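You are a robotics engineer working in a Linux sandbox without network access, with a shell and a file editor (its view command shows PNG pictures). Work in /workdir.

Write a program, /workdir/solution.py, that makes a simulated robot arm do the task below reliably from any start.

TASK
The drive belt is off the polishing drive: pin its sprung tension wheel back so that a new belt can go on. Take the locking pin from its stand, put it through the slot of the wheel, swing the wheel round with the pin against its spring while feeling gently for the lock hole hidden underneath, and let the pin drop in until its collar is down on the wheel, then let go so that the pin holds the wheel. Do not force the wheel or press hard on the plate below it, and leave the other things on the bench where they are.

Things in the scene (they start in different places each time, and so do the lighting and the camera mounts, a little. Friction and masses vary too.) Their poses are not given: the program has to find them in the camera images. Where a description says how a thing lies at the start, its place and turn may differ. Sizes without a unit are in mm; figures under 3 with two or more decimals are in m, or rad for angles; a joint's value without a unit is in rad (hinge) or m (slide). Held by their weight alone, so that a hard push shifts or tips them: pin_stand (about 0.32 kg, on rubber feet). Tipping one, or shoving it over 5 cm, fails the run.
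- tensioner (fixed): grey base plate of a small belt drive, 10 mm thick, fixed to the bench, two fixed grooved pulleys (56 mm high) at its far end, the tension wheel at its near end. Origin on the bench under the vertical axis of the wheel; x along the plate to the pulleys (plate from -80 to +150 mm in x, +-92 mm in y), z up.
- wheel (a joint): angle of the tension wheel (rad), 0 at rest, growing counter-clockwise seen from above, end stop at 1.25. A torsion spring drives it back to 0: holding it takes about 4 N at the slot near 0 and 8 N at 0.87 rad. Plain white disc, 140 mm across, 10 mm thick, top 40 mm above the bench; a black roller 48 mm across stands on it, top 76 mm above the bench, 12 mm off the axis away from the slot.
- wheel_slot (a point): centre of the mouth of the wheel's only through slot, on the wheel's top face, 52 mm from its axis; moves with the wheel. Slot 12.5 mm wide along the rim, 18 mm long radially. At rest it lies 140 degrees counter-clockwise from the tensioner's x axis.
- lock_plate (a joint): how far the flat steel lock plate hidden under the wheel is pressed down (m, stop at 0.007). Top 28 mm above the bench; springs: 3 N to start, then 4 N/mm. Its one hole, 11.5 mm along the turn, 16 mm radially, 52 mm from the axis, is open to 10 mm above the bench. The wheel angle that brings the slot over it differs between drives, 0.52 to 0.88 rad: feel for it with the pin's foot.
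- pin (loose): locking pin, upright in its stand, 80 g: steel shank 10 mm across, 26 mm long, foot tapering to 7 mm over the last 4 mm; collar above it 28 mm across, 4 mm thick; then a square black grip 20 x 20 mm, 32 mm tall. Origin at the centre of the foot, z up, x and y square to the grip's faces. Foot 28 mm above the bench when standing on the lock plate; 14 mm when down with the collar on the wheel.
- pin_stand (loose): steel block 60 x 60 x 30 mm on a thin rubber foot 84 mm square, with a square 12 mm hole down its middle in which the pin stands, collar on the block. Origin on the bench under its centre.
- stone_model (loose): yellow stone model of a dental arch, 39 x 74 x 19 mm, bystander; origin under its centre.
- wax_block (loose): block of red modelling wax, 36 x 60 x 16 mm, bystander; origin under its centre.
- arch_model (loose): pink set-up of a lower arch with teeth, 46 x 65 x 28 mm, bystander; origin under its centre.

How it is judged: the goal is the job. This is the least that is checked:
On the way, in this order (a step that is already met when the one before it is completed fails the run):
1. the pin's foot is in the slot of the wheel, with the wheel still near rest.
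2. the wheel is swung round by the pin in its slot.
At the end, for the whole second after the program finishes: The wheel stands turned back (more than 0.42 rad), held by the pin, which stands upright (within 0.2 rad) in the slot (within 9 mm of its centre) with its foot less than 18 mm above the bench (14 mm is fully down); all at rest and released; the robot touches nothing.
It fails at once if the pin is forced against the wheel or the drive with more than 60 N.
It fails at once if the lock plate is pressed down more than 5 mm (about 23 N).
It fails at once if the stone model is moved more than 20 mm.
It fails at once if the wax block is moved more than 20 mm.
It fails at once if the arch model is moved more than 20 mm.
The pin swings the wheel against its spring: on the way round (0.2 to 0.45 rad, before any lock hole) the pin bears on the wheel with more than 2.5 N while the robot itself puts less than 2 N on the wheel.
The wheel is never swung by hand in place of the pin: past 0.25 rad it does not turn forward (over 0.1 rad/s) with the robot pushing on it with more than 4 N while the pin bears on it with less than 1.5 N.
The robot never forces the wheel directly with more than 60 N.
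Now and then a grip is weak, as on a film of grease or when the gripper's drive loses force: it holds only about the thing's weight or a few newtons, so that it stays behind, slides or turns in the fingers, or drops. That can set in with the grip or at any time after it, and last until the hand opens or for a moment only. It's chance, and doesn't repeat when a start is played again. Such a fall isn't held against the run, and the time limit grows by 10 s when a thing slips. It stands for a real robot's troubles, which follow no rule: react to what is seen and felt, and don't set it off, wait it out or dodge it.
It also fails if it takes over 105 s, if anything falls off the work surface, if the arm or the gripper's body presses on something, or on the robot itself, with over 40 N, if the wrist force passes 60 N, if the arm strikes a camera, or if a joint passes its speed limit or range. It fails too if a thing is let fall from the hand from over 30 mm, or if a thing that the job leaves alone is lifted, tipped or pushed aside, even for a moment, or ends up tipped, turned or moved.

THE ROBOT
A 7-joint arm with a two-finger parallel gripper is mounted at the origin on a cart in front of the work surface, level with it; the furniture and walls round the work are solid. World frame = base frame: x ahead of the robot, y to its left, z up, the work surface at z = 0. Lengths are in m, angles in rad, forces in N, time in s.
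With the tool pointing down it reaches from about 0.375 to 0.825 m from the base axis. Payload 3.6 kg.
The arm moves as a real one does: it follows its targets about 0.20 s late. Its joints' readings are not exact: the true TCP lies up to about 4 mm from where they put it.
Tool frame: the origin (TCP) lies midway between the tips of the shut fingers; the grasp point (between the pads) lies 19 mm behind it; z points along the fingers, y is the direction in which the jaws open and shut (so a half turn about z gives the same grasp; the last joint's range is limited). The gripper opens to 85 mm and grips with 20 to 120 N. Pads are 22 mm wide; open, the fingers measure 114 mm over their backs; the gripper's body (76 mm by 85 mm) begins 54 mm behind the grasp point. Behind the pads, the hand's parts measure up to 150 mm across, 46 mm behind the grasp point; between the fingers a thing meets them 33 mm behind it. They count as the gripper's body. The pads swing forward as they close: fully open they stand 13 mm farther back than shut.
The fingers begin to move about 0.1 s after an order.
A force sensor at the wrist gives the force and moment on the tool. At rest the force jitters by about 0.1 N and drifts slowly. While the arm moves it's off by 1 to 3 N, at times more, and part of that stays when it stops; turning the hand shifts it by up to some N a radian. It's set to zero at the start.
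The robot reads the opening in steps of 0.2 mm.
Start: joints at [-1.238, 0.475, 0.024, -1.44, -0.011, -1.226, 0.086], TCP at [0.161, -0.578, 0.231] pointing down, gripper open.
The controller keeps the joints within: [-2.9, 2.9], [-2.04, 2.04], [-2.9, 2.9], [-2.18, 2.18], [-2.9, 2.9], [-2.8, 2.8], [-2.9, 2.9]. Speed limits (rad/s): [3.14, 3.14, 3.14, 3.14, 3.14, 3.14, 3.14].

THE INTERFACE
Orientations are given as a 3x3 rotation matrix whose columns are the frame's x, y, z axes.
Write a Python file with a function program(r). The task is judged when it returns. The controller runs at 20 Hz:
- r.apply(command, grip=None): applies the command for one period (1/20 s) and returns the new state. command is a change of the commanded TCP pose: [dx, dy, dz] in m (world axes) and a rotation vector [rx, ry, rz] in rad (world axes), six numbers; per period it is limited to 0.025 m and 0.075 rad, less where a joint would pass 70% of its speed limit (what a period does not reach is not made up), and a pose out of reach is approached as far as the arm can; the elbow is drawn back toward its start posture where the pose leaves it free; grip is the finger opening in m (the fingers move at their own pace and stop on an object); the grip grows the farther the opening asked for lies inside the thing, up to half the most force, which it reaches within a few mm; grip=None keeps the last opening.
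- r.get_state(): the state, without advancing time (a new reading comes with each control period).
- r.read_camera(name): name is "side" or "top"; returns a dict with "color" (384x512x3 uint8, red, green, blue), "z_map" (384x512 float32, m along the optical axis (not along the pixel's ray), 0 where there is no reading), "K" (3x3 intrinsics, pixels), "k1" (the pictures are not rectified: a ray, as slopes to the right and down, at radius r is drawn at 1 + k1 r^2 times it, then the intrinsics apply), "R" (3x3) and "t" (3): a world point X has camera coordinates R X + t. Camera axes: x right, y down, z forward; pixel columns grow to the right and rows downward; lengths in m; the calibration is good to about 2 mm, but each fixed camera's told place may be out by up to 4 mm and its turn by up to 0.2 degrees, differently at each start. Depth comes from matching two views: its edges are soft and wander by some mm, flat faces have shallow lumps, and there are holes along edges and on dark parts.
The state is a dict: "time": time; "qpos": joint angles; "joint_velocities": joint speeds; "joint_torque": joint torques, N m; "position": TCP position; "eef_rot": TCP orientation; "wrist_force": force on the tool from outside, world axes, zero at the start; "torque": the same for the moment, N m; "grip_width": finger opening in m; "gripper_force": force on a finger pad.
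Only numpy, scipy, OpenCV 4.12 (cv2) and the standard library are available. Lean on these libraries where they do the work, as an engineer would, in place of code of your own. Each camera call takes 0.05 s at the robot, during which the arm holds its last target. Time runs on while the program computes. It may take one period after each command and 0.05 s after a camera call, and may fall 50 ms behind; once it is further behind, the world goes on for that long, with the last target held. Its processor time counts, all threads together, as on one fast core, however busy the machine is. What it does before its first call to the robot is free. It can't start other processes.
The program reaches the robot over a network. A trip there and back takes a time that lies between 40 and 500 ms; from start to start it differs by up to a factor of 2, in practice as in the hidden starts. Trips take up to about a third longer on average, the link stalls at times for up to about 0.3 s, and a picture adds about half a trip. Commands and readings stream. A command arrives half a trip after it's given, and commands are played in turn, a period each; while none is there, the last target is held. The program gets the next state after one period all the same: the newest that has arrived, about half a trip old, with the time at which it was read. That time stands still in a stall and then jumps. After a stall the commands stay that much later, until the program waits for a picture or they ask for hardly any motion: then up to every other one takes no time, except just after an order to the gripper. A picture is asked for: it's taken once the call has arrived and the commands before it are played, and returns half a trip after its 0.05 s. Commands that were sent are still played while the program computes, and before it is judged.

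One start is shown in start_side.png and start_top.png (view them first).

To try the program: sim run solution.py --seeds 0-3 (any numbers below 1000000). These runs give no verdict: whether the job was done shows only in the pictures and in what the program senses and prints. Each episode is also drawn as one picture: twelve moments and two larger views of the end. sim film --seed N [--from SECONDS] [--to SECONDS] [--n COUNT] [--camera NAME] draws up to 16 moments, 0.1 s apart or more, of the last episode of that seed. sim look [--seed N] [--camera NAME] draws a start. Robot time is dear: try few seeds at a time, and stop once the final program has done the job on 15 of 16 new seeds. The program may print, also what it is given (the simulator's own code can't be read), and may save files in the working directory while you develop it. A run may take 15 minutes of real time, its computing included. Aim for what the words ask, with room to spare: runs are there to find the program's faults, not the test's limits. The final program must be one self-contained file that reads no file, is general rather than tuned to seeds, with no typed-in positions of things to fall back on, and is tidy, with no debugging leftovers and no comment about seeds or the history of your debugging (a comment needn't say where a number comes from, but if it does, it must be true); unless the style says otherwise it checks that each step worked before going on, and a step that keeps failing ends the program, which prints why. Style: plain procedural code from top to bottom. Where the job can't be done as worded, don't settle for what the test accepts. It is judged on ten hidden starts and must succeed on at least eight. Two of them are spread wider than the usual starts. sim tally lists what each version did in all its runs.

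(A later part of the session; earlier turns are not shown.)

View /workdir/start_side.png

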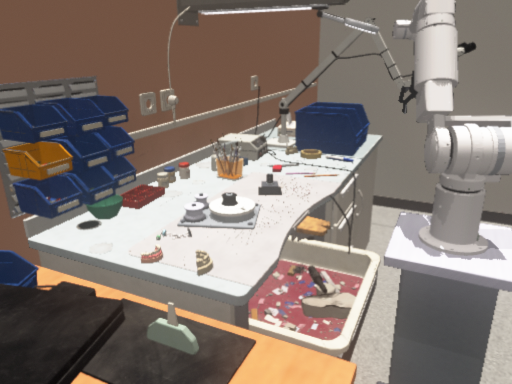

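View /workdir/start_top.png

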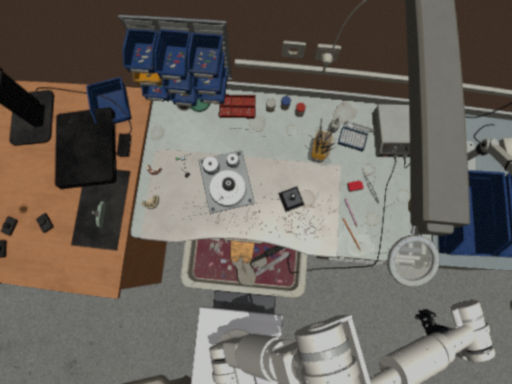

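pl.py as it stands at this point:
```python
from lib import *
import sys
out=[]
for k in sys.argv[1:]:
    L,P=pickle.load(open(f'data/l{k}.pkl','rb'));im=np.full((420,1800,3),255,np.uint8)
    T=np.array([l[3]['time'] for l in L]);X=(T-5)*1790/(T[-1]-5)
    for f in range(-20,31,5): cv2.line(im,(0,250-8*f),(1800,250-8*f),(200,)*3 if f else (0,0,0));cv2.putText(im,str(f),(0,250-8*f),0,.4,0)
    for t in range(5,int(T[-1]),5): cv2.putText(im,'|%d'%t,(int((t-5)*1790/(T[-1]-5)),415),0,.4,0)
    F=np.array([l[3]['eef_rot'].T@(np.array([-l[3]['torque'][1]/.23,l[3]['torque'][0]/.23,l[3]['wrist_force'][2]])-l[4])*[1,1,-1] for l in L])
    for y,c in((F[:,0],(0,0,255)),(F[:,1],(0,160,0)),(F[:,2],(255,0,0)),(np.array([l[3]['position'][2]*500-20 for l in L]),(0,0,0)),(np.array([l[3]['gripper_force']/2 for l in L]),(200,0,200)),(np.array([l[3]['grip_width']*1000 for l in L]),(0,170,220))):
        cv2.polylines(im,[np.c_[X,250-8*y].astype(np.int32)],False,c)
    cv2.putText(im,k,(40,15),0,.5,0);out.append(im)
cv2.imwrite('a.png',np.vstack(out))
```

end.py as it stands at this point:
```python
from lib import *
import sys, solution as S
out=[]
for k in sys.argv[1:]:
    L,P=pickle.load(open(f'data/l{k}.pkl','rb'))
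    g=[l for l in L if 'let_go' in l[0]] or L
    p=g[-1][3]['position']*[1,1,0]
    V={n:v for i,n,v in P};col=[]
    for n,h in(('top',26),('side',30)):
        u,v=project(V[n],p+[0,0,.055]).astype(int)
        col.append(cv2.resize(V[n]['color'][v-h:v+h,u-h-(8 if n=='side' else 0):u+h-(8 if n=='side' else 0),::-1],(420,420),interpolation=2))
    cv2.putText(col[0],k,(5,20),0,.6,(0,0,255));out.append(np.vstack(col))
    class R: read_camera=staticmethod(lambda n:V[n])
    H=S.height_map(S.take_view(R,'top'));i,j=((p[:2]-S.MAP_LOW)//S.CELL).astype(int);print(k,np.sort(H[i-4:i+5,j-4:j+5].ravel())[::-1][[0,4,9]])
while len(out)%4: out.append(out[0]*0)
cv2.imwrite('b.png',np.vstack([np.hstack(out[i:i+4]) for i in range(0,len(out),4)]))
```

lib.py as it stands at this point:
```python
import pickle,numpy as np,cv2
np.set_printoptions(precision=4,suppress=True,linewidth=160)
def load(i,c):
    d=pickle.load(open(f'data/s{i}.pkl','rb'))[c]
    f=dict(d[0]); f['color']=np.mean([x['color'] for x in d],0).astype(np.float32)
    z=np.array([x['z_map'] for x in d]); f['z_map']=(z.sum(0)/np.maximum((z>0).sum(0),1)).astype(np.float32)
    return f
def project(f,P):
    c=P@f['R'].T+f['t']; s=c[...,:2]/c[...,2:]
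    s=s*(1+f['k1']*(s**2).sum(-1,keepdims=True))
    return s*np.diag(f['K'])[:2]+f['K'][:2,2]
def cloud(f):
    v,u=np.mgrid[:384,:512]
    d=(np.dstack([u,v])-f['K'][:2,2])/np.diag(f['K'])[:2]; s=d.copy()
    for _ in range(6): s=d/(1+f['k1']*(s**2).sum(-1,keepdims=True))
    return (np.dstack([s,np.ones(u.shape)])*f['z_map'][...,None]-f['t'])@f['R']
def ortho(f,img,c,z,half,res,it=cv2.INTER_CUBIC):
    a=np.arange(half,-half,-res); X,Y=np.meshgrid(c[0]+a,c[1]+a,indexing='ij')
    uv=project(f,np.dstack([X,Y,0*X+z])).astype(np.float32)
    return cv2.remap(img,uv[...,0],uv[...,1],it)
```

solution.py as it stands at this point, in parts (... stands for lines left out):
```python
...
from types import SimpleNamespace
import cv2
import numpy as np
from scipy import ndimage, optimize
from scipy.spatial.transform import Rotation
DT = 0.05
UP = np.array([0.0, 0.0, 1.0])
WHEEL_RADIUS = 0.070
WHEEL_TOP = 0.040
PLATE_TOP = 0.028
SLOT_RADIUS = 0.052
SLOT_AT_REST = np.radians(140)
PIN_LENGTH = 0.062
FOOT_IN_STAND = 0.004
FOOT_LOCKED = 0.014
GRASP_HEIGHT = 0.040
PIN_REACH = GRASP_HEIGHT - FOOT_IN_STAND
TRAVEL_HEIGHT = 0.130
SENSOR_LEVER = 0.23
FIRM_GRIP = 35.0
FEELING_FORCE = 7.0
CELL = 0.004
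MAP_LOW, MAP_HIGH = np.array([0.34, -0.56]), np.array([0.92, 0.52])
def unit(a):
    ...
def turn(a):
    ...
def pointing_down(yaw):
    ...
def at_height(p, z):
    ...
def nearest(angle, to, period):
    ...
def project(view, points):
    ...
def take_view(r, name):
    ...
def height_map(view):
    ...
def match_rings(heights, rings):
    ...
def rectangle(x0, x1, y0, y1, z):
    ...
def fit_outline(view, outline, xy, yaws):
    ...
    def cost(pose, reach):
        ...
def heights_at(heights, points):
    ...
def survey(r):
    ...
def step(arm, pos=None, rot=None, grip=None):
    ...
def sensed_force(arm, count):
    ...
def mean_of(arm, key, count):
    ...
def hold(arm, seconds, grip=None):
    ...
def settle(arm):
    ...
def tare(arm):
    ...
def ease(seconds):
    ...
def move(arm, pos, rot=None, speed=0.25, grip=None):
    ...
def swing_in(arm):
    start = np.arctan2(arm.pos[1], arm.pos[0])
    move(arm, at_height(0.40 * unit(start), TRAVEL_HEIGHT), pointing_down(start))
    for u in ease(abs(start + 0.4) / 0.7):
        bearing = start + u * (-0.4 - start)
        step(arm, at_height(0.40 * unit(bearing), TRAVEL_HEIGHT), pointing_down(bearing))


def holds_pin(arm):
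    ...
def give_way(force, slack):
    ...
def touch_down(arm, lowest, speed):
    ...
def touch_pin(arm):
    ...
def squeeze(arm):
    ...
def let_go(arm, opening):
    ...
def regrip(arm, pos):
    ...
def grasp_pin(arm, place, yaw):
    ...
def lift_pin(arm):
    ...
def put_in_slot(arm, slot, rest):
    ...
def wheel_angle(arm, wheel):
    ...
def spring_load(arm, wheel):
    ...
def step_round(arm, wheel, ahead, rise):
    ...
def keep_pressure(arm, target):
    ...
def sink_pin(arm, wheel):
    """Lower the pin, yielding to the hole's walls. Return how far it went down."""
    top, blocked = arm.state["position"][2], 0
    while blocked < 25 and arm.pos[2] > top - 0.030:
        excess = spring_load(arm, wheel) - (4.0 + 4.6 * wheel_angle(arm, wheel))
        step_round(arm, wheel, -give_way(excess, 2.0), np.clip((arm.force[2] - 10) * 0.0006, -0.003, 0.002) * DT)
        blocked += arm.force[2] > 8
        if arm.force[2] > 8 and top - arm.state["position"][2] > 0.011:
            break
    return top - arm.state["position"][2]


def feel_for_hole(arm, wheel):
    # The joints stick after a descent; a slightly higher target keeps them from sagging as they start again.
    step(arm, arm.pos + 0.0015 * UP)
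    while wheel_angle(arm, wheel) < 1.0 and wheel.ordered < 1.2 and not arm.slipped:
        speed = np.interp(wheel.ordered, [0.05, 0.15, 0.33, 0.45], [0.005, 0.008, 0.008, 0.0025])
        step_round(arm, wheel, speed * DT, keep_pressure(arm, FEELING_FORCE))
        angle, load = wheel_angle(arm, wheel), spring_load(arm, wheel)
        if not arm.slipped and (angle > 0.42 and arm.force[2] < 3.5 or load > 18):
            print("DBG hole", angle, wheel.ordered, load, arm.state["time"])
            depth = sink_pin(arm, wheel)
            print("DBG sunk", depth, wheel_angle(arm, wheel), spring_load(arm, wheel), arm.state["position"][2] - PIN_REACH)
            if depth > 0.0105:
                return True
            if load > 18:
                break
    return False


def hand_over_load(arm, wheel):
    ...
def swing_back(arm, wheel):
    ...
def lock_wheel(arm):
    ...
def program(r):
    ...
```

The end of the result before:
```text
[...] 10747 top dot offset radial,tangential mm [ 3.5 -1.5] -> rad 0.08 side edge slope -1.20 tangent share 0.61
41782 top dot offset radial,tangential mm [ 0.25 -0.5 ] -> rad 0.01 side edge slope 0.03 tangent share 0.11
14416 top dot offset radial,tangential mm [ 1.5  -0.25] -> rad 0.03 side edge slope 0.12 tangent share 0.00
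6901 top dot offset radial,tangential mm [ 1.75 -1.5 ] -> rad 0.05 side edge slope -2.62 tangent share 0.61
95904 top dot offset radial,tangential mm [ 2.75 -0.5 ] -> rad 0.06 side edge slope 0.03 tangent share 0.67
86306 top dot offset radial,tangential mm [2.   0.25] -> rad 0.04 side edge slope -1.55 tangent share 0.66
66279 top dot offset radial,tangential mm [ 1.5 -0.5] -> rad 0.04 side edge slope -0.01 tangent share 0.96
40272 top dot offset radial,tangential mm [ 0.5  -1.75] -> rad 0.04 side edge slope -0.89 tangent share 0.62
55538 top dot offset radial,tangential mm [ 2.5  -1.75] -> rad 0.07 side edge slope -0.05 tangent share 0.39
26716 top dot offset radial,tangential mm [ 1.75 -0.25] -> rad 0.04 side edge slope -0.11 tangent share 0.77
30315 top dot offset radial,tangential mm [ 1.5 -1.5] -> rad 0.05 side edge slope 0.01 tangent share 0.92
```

```bash
cd /workdir; cat > ed.py <<'E'
s=open('solution.py').read()
def rep(a,b):
    global s
    assert s.count(a)==1,a
    s=s.replace(a,b)
def func(name,new):
    global s
    a=s.index('def '+name+'(');b=s.find('\n\n\ndef ',a)
    s=s[:a]+new.strip('\n')+(s[b:] if b>0 else '\n')
def save(): open('solution.py','w').write(s)
E
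python3 - <<'E'
from ed import *
rep('wheel.ordered < 1.2','wheel.ordered < 1.4')
rep('abs(start + 0.4)','abs(start + 0.6)');rep('(-0.4 - start)','(-0.6 - start)')
rep('if arm.force[2] > 8 and top','if arm.force[2] > 6.5 and top')
save()
E
cat > fault.txt <<'E'

_p2=program
def program(r):
    import inspect
    F=dict(mode=None,n=0,weak=False,used=False,grip=None,loose=0)
    class Q:
        def get_state(s): return r.get_state()
        def read_camera(s,n):
            v=r.read_camera(n)
            if F['mode'] is None: F['mode']=MODES[int(abs(v['t']).sum()*1e7)%100000];print('FAULT',F['mode'])
            return v
        def apply(s,c,grip=None):
            f=sys._getframe(1);names=[]
            while f: names.append(f.f_code.co_name);f=f.f_back
            kind,where,delay,arg=F['mode']
            if grip is not None: F['grip']=grip
            if where=='carry':
                if 'lift_pin' in names: F['seen']=1
                elif F.get('seen'): F['n']+=1
            elif where in names or F['n']: F['n']+=1
            if F['n']==delay:
                if kind=='aim': pass
                else: F['weak']=True
            if F['weak'] and ('let_go' in names): F['weak']=False
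            if F['weak'] and kind=='loose':
                grip=arg[0] if F['n']-delay<arg[1] else F['grip']
            st=dict(r.apply(c,grip))
            if F['weak']: st['gripper_force']=min(st['gripper_force'],12)
            return st
    global put_in_slot
    o=put_in_slot
    def put_in_slot(arm,slot,rest,*a):
        if F['mode'][0]=='aim': slot=slot+F['mode'][3][0]*unit(rest+np.pi/2)+F['mode'][3][1]*unit(rest)
        return o(arm,slot,rest,*a)
    _p2(Q())
E
cat > gof.sh <<'E'
(cat solution.py wrap.txt fault.txt; echo "MODES=$2") > devf.py; sim run devf.py --seeds $1 | grep -v "printed:\|drawn\|DBG survey" | sed 's/peaks (forces.*limit)//' | tee o.txt;  python3 pl.py $(awk '/ log /{print $2}' o.txt); python3 end.py $(awk '/ log /{print $2}' o.txt) >/dev/null
E
bash gof.sh 6-9 "{37584:('aim','',1,(-.005,.002)),10747:('fake','carry',20,0),41782:('loose','feel_for_hole',110,(.03,12)),14416:('loose','lift_pin',8,(.024,25))}"
```

View /workdir/a.png

View /workdir/b.png

```text
seed 6: ran (66.48 s, 0.06 s of it while the program computed)
  : {'wrist_N': 14.67, 'joint_speed': 0.37}
    FAULT ('aim', '', 1, (-0.005, 0.002))
    DBG touch 0.0335 0.4492
    DBG touch 0.0302 0.0599
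    DBG grasp 0.0261 0.0237 58.5353 [ 4.6632 -1.9189 40.2133] 17.5333
    DBG down 0 0 [ 0.2063 -0.055  11.8287] 6.2239 0.266 [-1.2578  0.161  13.0104] 26.9833
    DBG down 4 0 [-3.5767 -4.6062 -1.2523] 2.5426 0.8819 [-0.8096  0.1822  8.0957] 35.8417
    DBG hole 0.8289 1.0146 6.7236 51.4333
    DBG sunk 0.0125 0.8789 8.4787 0.0144
    DBG eased 2.3982
    DBG top 0.07620979
    Done: the pin holds the wheel.
    weak []
    log 37584
seed 7: ran (39.67 s, 0.05 s of it while the program computed)
  : {'wrist_N': 7.02, 'joint_speed': 0.38}
    FAULT ('fake', 'carry', 20, 0)
    DBG touch 0.0323 0.5195
    DBG touch 0.0267 0.366
    DBG grasp 0.0234 0.021 58.4789 [-2.4309 -4.7101 40.2591] 16.9667
    DBG down 0 0 [ 2.3737  0.8661 -1.204 ] 2.1281 0.6713 [-1.536  -0.3068  7.745 ] 34.5583
    The grip is weak or the pin has slid: gripping again. 34.5583
    Stopped: the fingers did not close on the pin
    weak [(19.7583, 12, 'lock_wheel/move')]
    log 10747
seed 8: ran (47.05 s, 0.05 s of it while the program computed)
  : {'wrist_N': 17.43, 'joint_speed': 0.37}
    FAULT ('loose', 'feel_for_hole', 110, (0.03, 12))
    DBG touch 0.0351 0.5111
    DBG touch 0.0287 0.2621
    DBG grasp 0.0258 0.023 58.6593 [ 5.4609 -1.6366 40.2018] 17.8333
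    DBG down 0 0 [ 0.0033 -0.0188 -1.5784] 3.7073 1.1221 [-0.1977  0.2544  9.1395] 31.2417
    DBG back 0.529 36.7333
    The grip is weak or the pin has slid: gripping again. 41.0833
    Stopped: the fingers did not close on the pin
    weak [(36.7333, 12, 'lock_wheel/feel_for_hole/step_round')]
    log 41782
seed 9: ran (69.1 s, 0.05 s of it while the program computed)
  : {'wrist_N': 20.08, 'joint_speed': 0.42}
    FAULT ('loose', 'lift_pin', 8, (0.024, 25))
    DBG touch 0.0278 0.0406
    DBG touch 0.0321 0.2827
    DBG grasp 0.0219 0.0201 58.5868 [-3.8954 -4.6113 40.1746] 18.8917
    The grip is weak or the pin has slid: gripping again. 20.975
    The grip is weak or the pin has slid: gripping again. 24.8833
    DBG down 0 0 [ 0.0957  0.0257 -2.809 ] 4.3265 1.3564 [-1.8133  0.3239 10.3601] 40.7333
    DBG hole 0.7852 0.9713 5.7147 55.4417
    DBG sunk 0.0127 0.8384 6.8603 0.0133
    DBG eased 1.8584
    DBG top 0.078992784
    Done: the pin holds the wheel.
    weak [(19.275, 12, 'lock_wheel/lift_pin/move'), (24.6917, 10.845262706279755, 'lock_wheel/lift_pin/regrip/squeeze/hold')]
    log 14416
4 run
```

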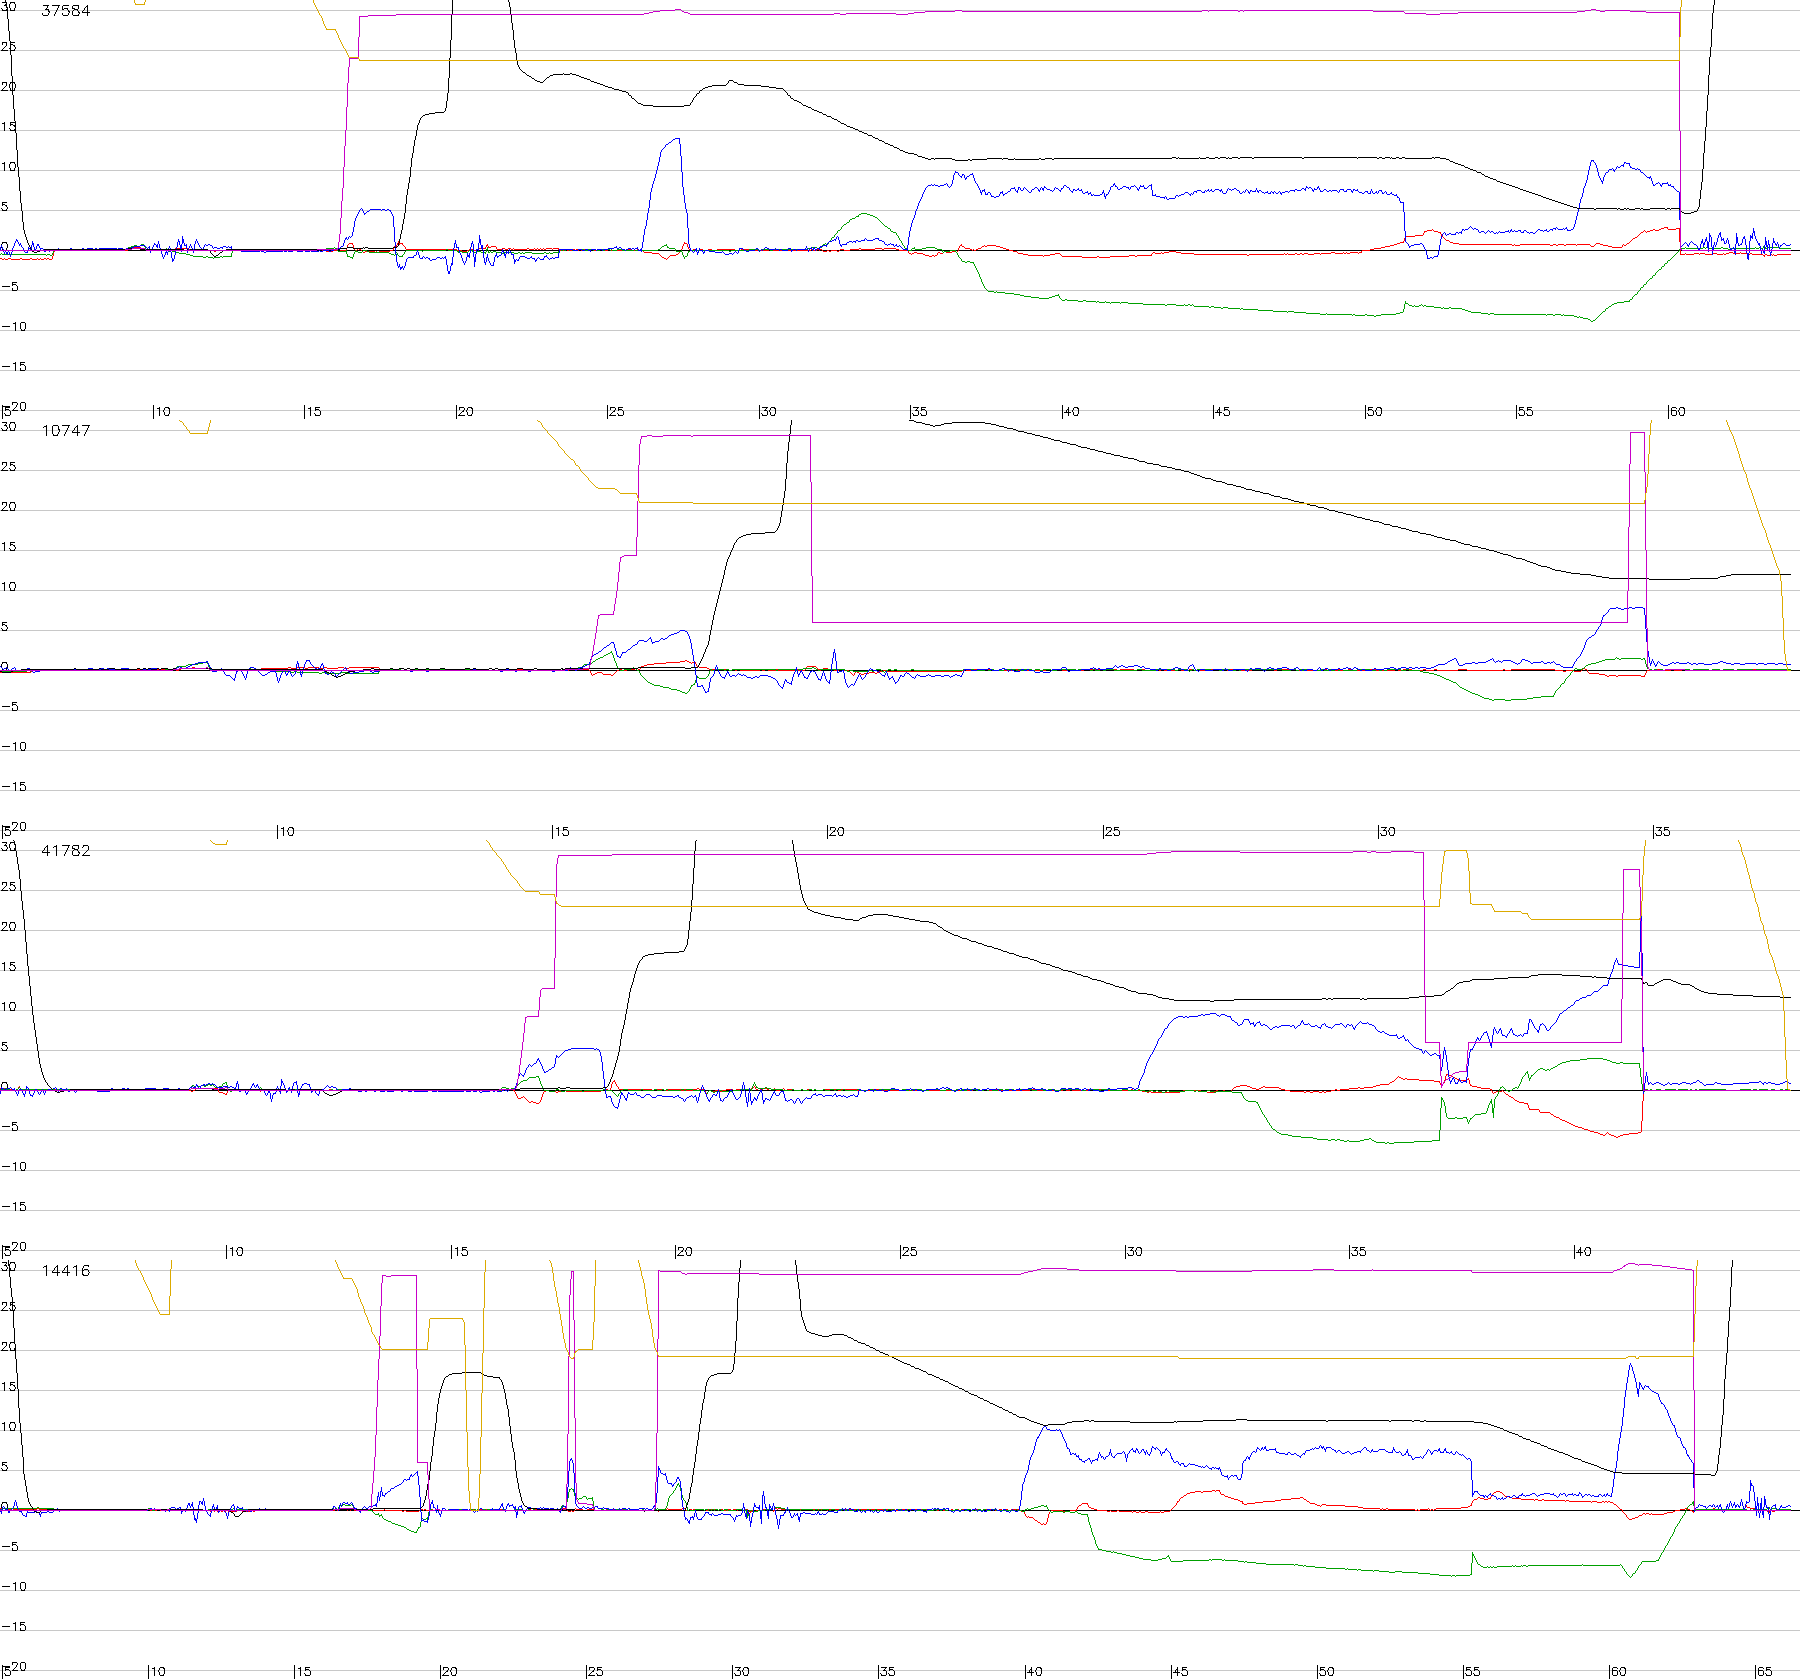

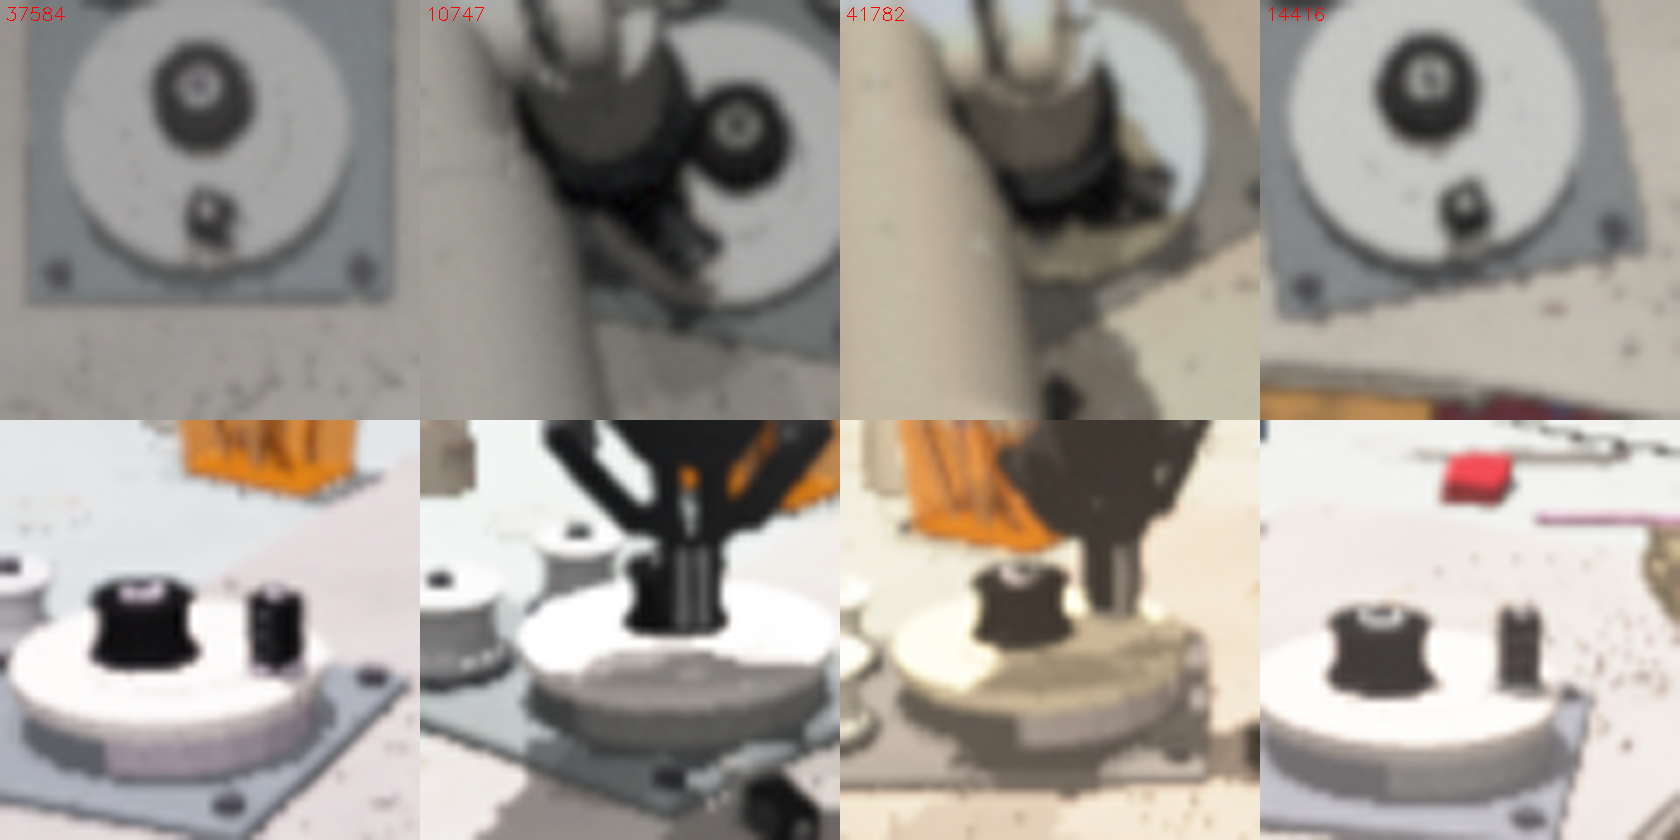

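```bash
cd /workdir; sim film --seed 7 --from 34.7 --to 35.8 --n 12 --camera side; python3 -c "
import cv2,numpy as np,glob,os
f=max(glob.glob('pics/part*'),key=os.path.getmtime);im=cv2.imread(f);print(im.shape)
h,w=im.shape[0]//3,im.shape[1]//4
t=[cv2.resize(im[i*h+int(h*.38):i*h+int(h*.62),j*w+int(w*.3):j*w+int(w*.52)],(400,330),interpolation=2) for i in range(3) for j in range(4)]
cv2.imwrite('a.png',np.vstack([np.hstack(t[i:i+4]) for i in(0,4,8)]))"
```

View /workdir/a.png

```text
picture: /workdir/pics/part_1_7.png
(675, 1200, 3)
```

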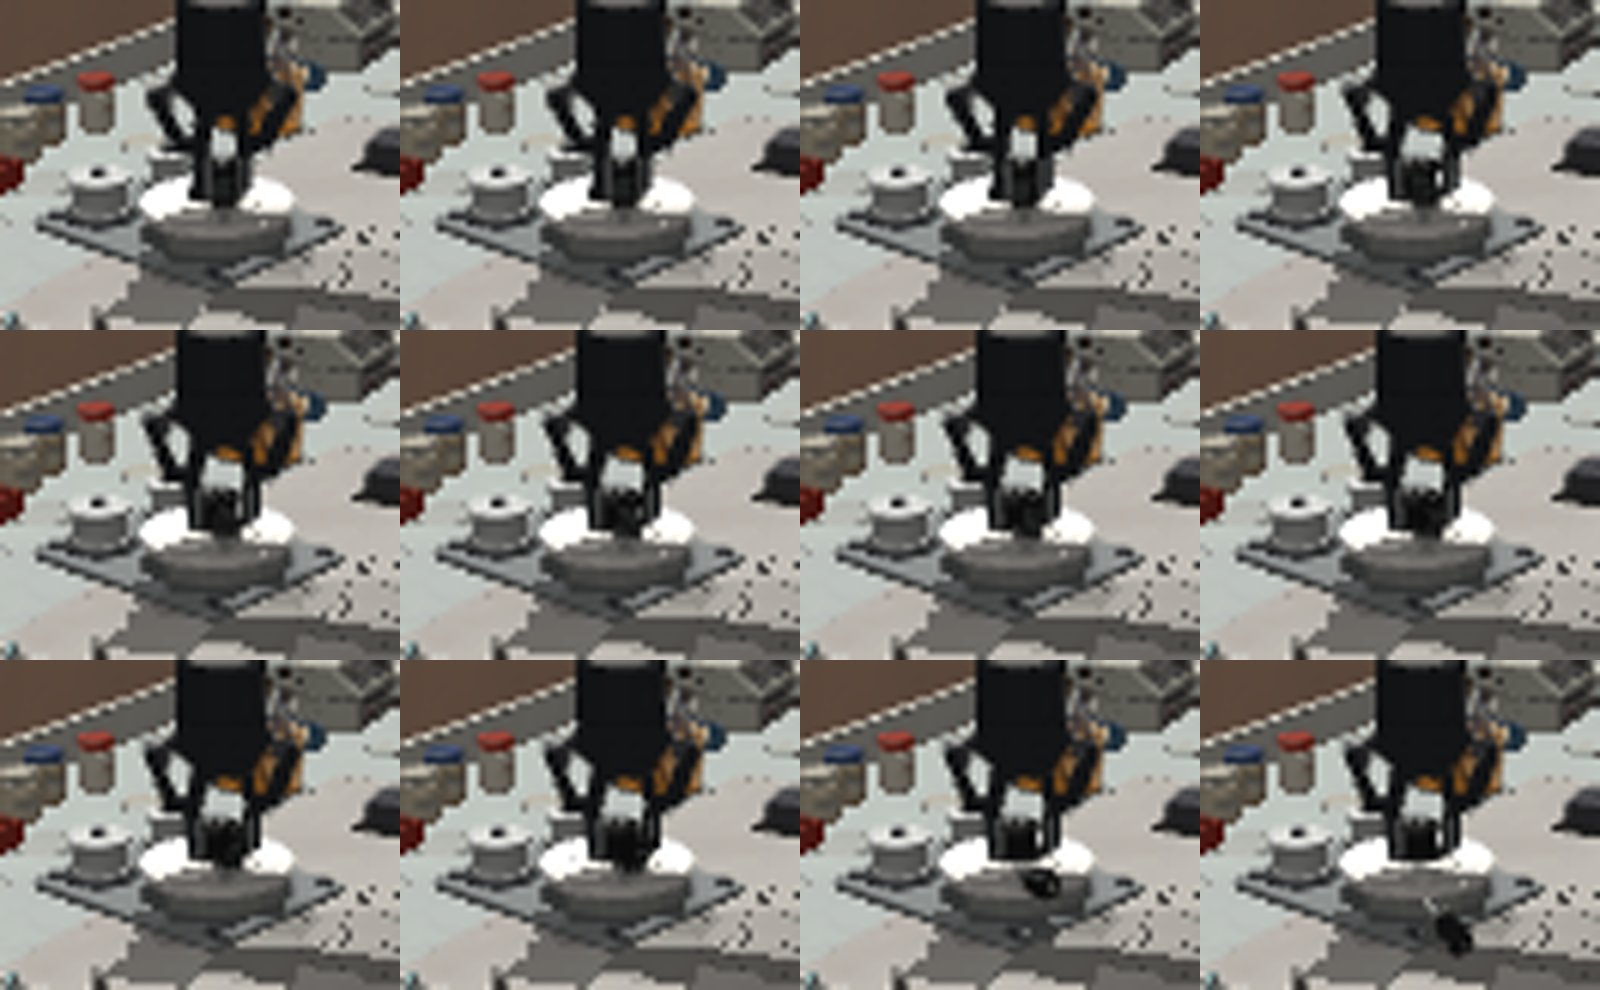

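```bash
cd /workdir; cp solution.py v2.py; cat > chk.py <<'E'
from lib import *
import sys,io,contextlib, solution as S
np.set_printoptions(precision=1)
for k in sys.argv[1:]:
    L,P=pickle.load(open(f'data/l{k}.pkl','rb'))
    F=lambda l:np.array([-l[3]['torque'][1]/.23,l[3]['torque'][0]/.23,l[3]['wrist_force'][2]])-l[4]
    g=[l for l in L if 'grasp_pin' in l[0]][-1]
    aim=[l for l in L if 'put_in_slot/settle' in l[0]][0]
    t=-aim[3]['eef_rot'][:,1]
    c=[l for l in L if 'feel' in l[0] and abs(F(l)@t)>3.5]
    if not c: continue
    t=t*-np.sign(F(c[0])@t)
    print(k,'wall at %.1f'%((c[0][3]['position']-aim[1])@t*1000),'grip force along %.1f'%(F(g)@t),'pos err %.1f'%((g[3]['position']-g[1])@t*1000),F(g))
E
python3 chk.py 41782 14416 6901 95904 86306 66279 40272 55538 26716 30315
(cat solution.py; cat <<'E'
def lock_wheel(arm):
    scene = survey(arm.r)
    swing_in(arm)
    slot_yaw = nearest(scene.rest, -0.5, np.pi)
    y=nearest(scene.stand_yaw, slot_yaw, np.pi / 2)
    move(arm, at_height(scene.stand, 0.11), pointing_down(y), grip=0.052)
    move(arm, at_height(scene.stand, 0.04),speed=.08);settle(arm);hold(arm,.8,0.0)
    move(arm, at_height(arm.pos, TRAVEL_HEIGHT), speed=0.1)
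    slot = scene.wheel + SLOT_RADIUS * unit(scene.rest)
    p0=arm.pos;p1=at_height(slot,TRAVEL_HEIGHT);w=[.2,.4,.55,.85][int(scene.rest*1000)%4]
    for u in ease(np.linalg.norm(p1-p0)/.25): step(arm,p0+u*(p1-p0),grip=.026 if u>w else None)
    hold(arm,.5);print(w)
    swing_in(arm);move(arm,at_height(.4*unit(-1.1),.13),pointing_down(-1.1));settle(arm)
E
cat wrap.txt) > exp2.py; sim run exp2.py --seeds 20-23 | grep -v drawn | tee o.txt
cat > dv.py <<'E'
from lib import *
import sys
from scipy import ndimage
out=[]
for k in sys.argv[1:]:
    L,P=pickle.load(open(f'data/l{k}.pkl','rb'));a=P[0][2];V={n:v for i,n,v in P};b=V['top']
    A=a['color'].astype(np.float32);B=b['color'].astype(np.float32);X=cloud(b);X0=cloud(a)
    d=ndimage.gaussian_filter((A-B).mean(2),1.5)*(X[...,0]>.38)*(abs(X[...,2])<.09)*(abs(X0[...,2])<.09)
    v,u=np.unravel_index(d.argmax(),d.shape);p=X[v,u];print(k,p,A[v,u],B[v,u],np.median(A/(B+1)))
    H=cv2.applyColorMap(np.clip((X[...,2]-X0[...,2]+.01)*6000,0,255).astype(np.uint8),2)[...,::-1].astype(np.float32)
    uu,vv=project(V['side'],p).astype(int)
    out.append(np.vstack([ortho(b,B,p,p[2],.07,.00035)[:400,:400],ortho(b,128+(B-A)*1.5,p,p[2],.07,.00035)[:400,:400],ortho(b,H,p,p[2],.07,.00035,0)[:400,:400],cv2.resize(V['side']['color'][vv-25:vv+25,uu-25:uu+25],(400,400),interpolation=2)]))
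cv2.imwrite('a.png',np.clip(np.hstack(out)[...,::-1],0,255).astype(np.uint8))
E
python3 dv.py $(awk '/ log /{print $2}' o.txt)
```

View /workdir/a.png

```text
41782 wall at 1.9 grip force along -0.1 pos err -0.7 [-0.2  0.1  5.1]
14416 wall at 1.2 grip force along -2.0 pos err -0.3 [1.9 1.3 3.7]
6901 wall at 0.4 grip force along -2.0 pos err -1.2 [1.4 1.5 3.7]
95904 wall at 1.5 grip force along 0.3 pos err 0.7 [-0.2 -0.2  5.4]
86306 wall at 0.3 grip force along -1.1 pos err -1.3 [0.3 1.2 6. ]
66279 wall at -1.6 grip force along -1.7 pos err -0.3 [ 1.9 -0.4  3. ]
40272 wall at 1.2 grip force along -0.2 pos err 0.0 [ 0.1  0.2 -0.1]
55538 wall at 0.5 grip force along 0.2 pos err 1.0 [-0.1 -0.1  4.1]
26716 wall at 0.8 grip force along 1.4 pos err -1.4 [-2.6  1.   5.5]
30315 wall at 1.9 grip force along 0.0 pos err 0.0 [ 0.  -0.1 -0.4]
seed 20: ran (13.82 s, 0.06 s of it while the program computed)
  peaks (forces smoothed over 0.04 s; joint_speed as a share of its limit): {'wrist_N': 5.44, 'joint_speed': 0.33}
  printed:
    DBG survey [0.6698 0.0401 0.    ] 0.6212 0.0665 [ 0.516  -0.1339  0.    ] 0.2843 1.2488 1.2052 1 1
    0.2
    Done: the pin holds the wheel.
    weak [(7.45, 8.713595420122147, 'lock_wheel')]
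    log 72761
seed 21: ran (14.52 s, 0.06 s of it while the program computed)
  peaks (forces smoothed over 0.04 s; joint_speed as a share of its limit): {'wrist_N': 7.1, 'joint_speed': 0.4}
  printed:
    DBG survey [0.5945 0.0299 0.    ] -0.2988 0.0955 [ 0.4767 -0.2458  0.    ] 0.738 1.2141 1.5014 1 1
    0.2
    Done: the pin holds the wheel.
    weak [(7.5833, 0.0, 'lock_wheel')]
    log 34483
seed 22: ran (17.3 s, 0.07 s of it while the program computed)
  peaks (forces smoothed over 0.04 s; joint_speed as a share of its limit): {'wrist_N': 7.4, 'joint_speed': 0.34}
  printed:
    DBG survey [0.635  0.0287 0.    ] 0.5818 0.1105 [0.4867 0.3776 0.    ] 0.5383 1.1047 1.6244 1 1
    0.4
    Done: the pin holds the wheel.
    weak [(10.0167, 0.0, 'lock_wheel')]
    log 43436
seed 23: ran (17.31 s, 0.07 s of it while the program computed)
  peaks (forces smoothed over 0.04 s; joint_speed as a share of its limit): {'wrist_N': 2.62, 'joint_speed': 0.41}
  printed:
    DBG survey [0.5294 0.103  0.    ] 0.0626 0.1061 [0.5936 0.3789 0.    ] 0.189 1.2861 1.196 1 1
    0.55
    Done: the pin holds the wheel.
    weak [(9.525, 0.0, 'lock_wheel')]
    log 85481
4 run
72761 [0.4558 0.0746 0.0108] [131. 129. 121.] [72. 71. 66.] 1.006329
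34483 [ 0.5555 -0.0732  0.0236] [168. 163. 159.] [69. 68. 68.] 1.0
43436 [0.5667 0.1191 0.0297] [191. 180. 167.] [60. 56. 57.] 1.0088495
85481 [0.495  0.2088 0.0177] [134. 125. 114.] [17. 17. 18.] 0.99236643
```

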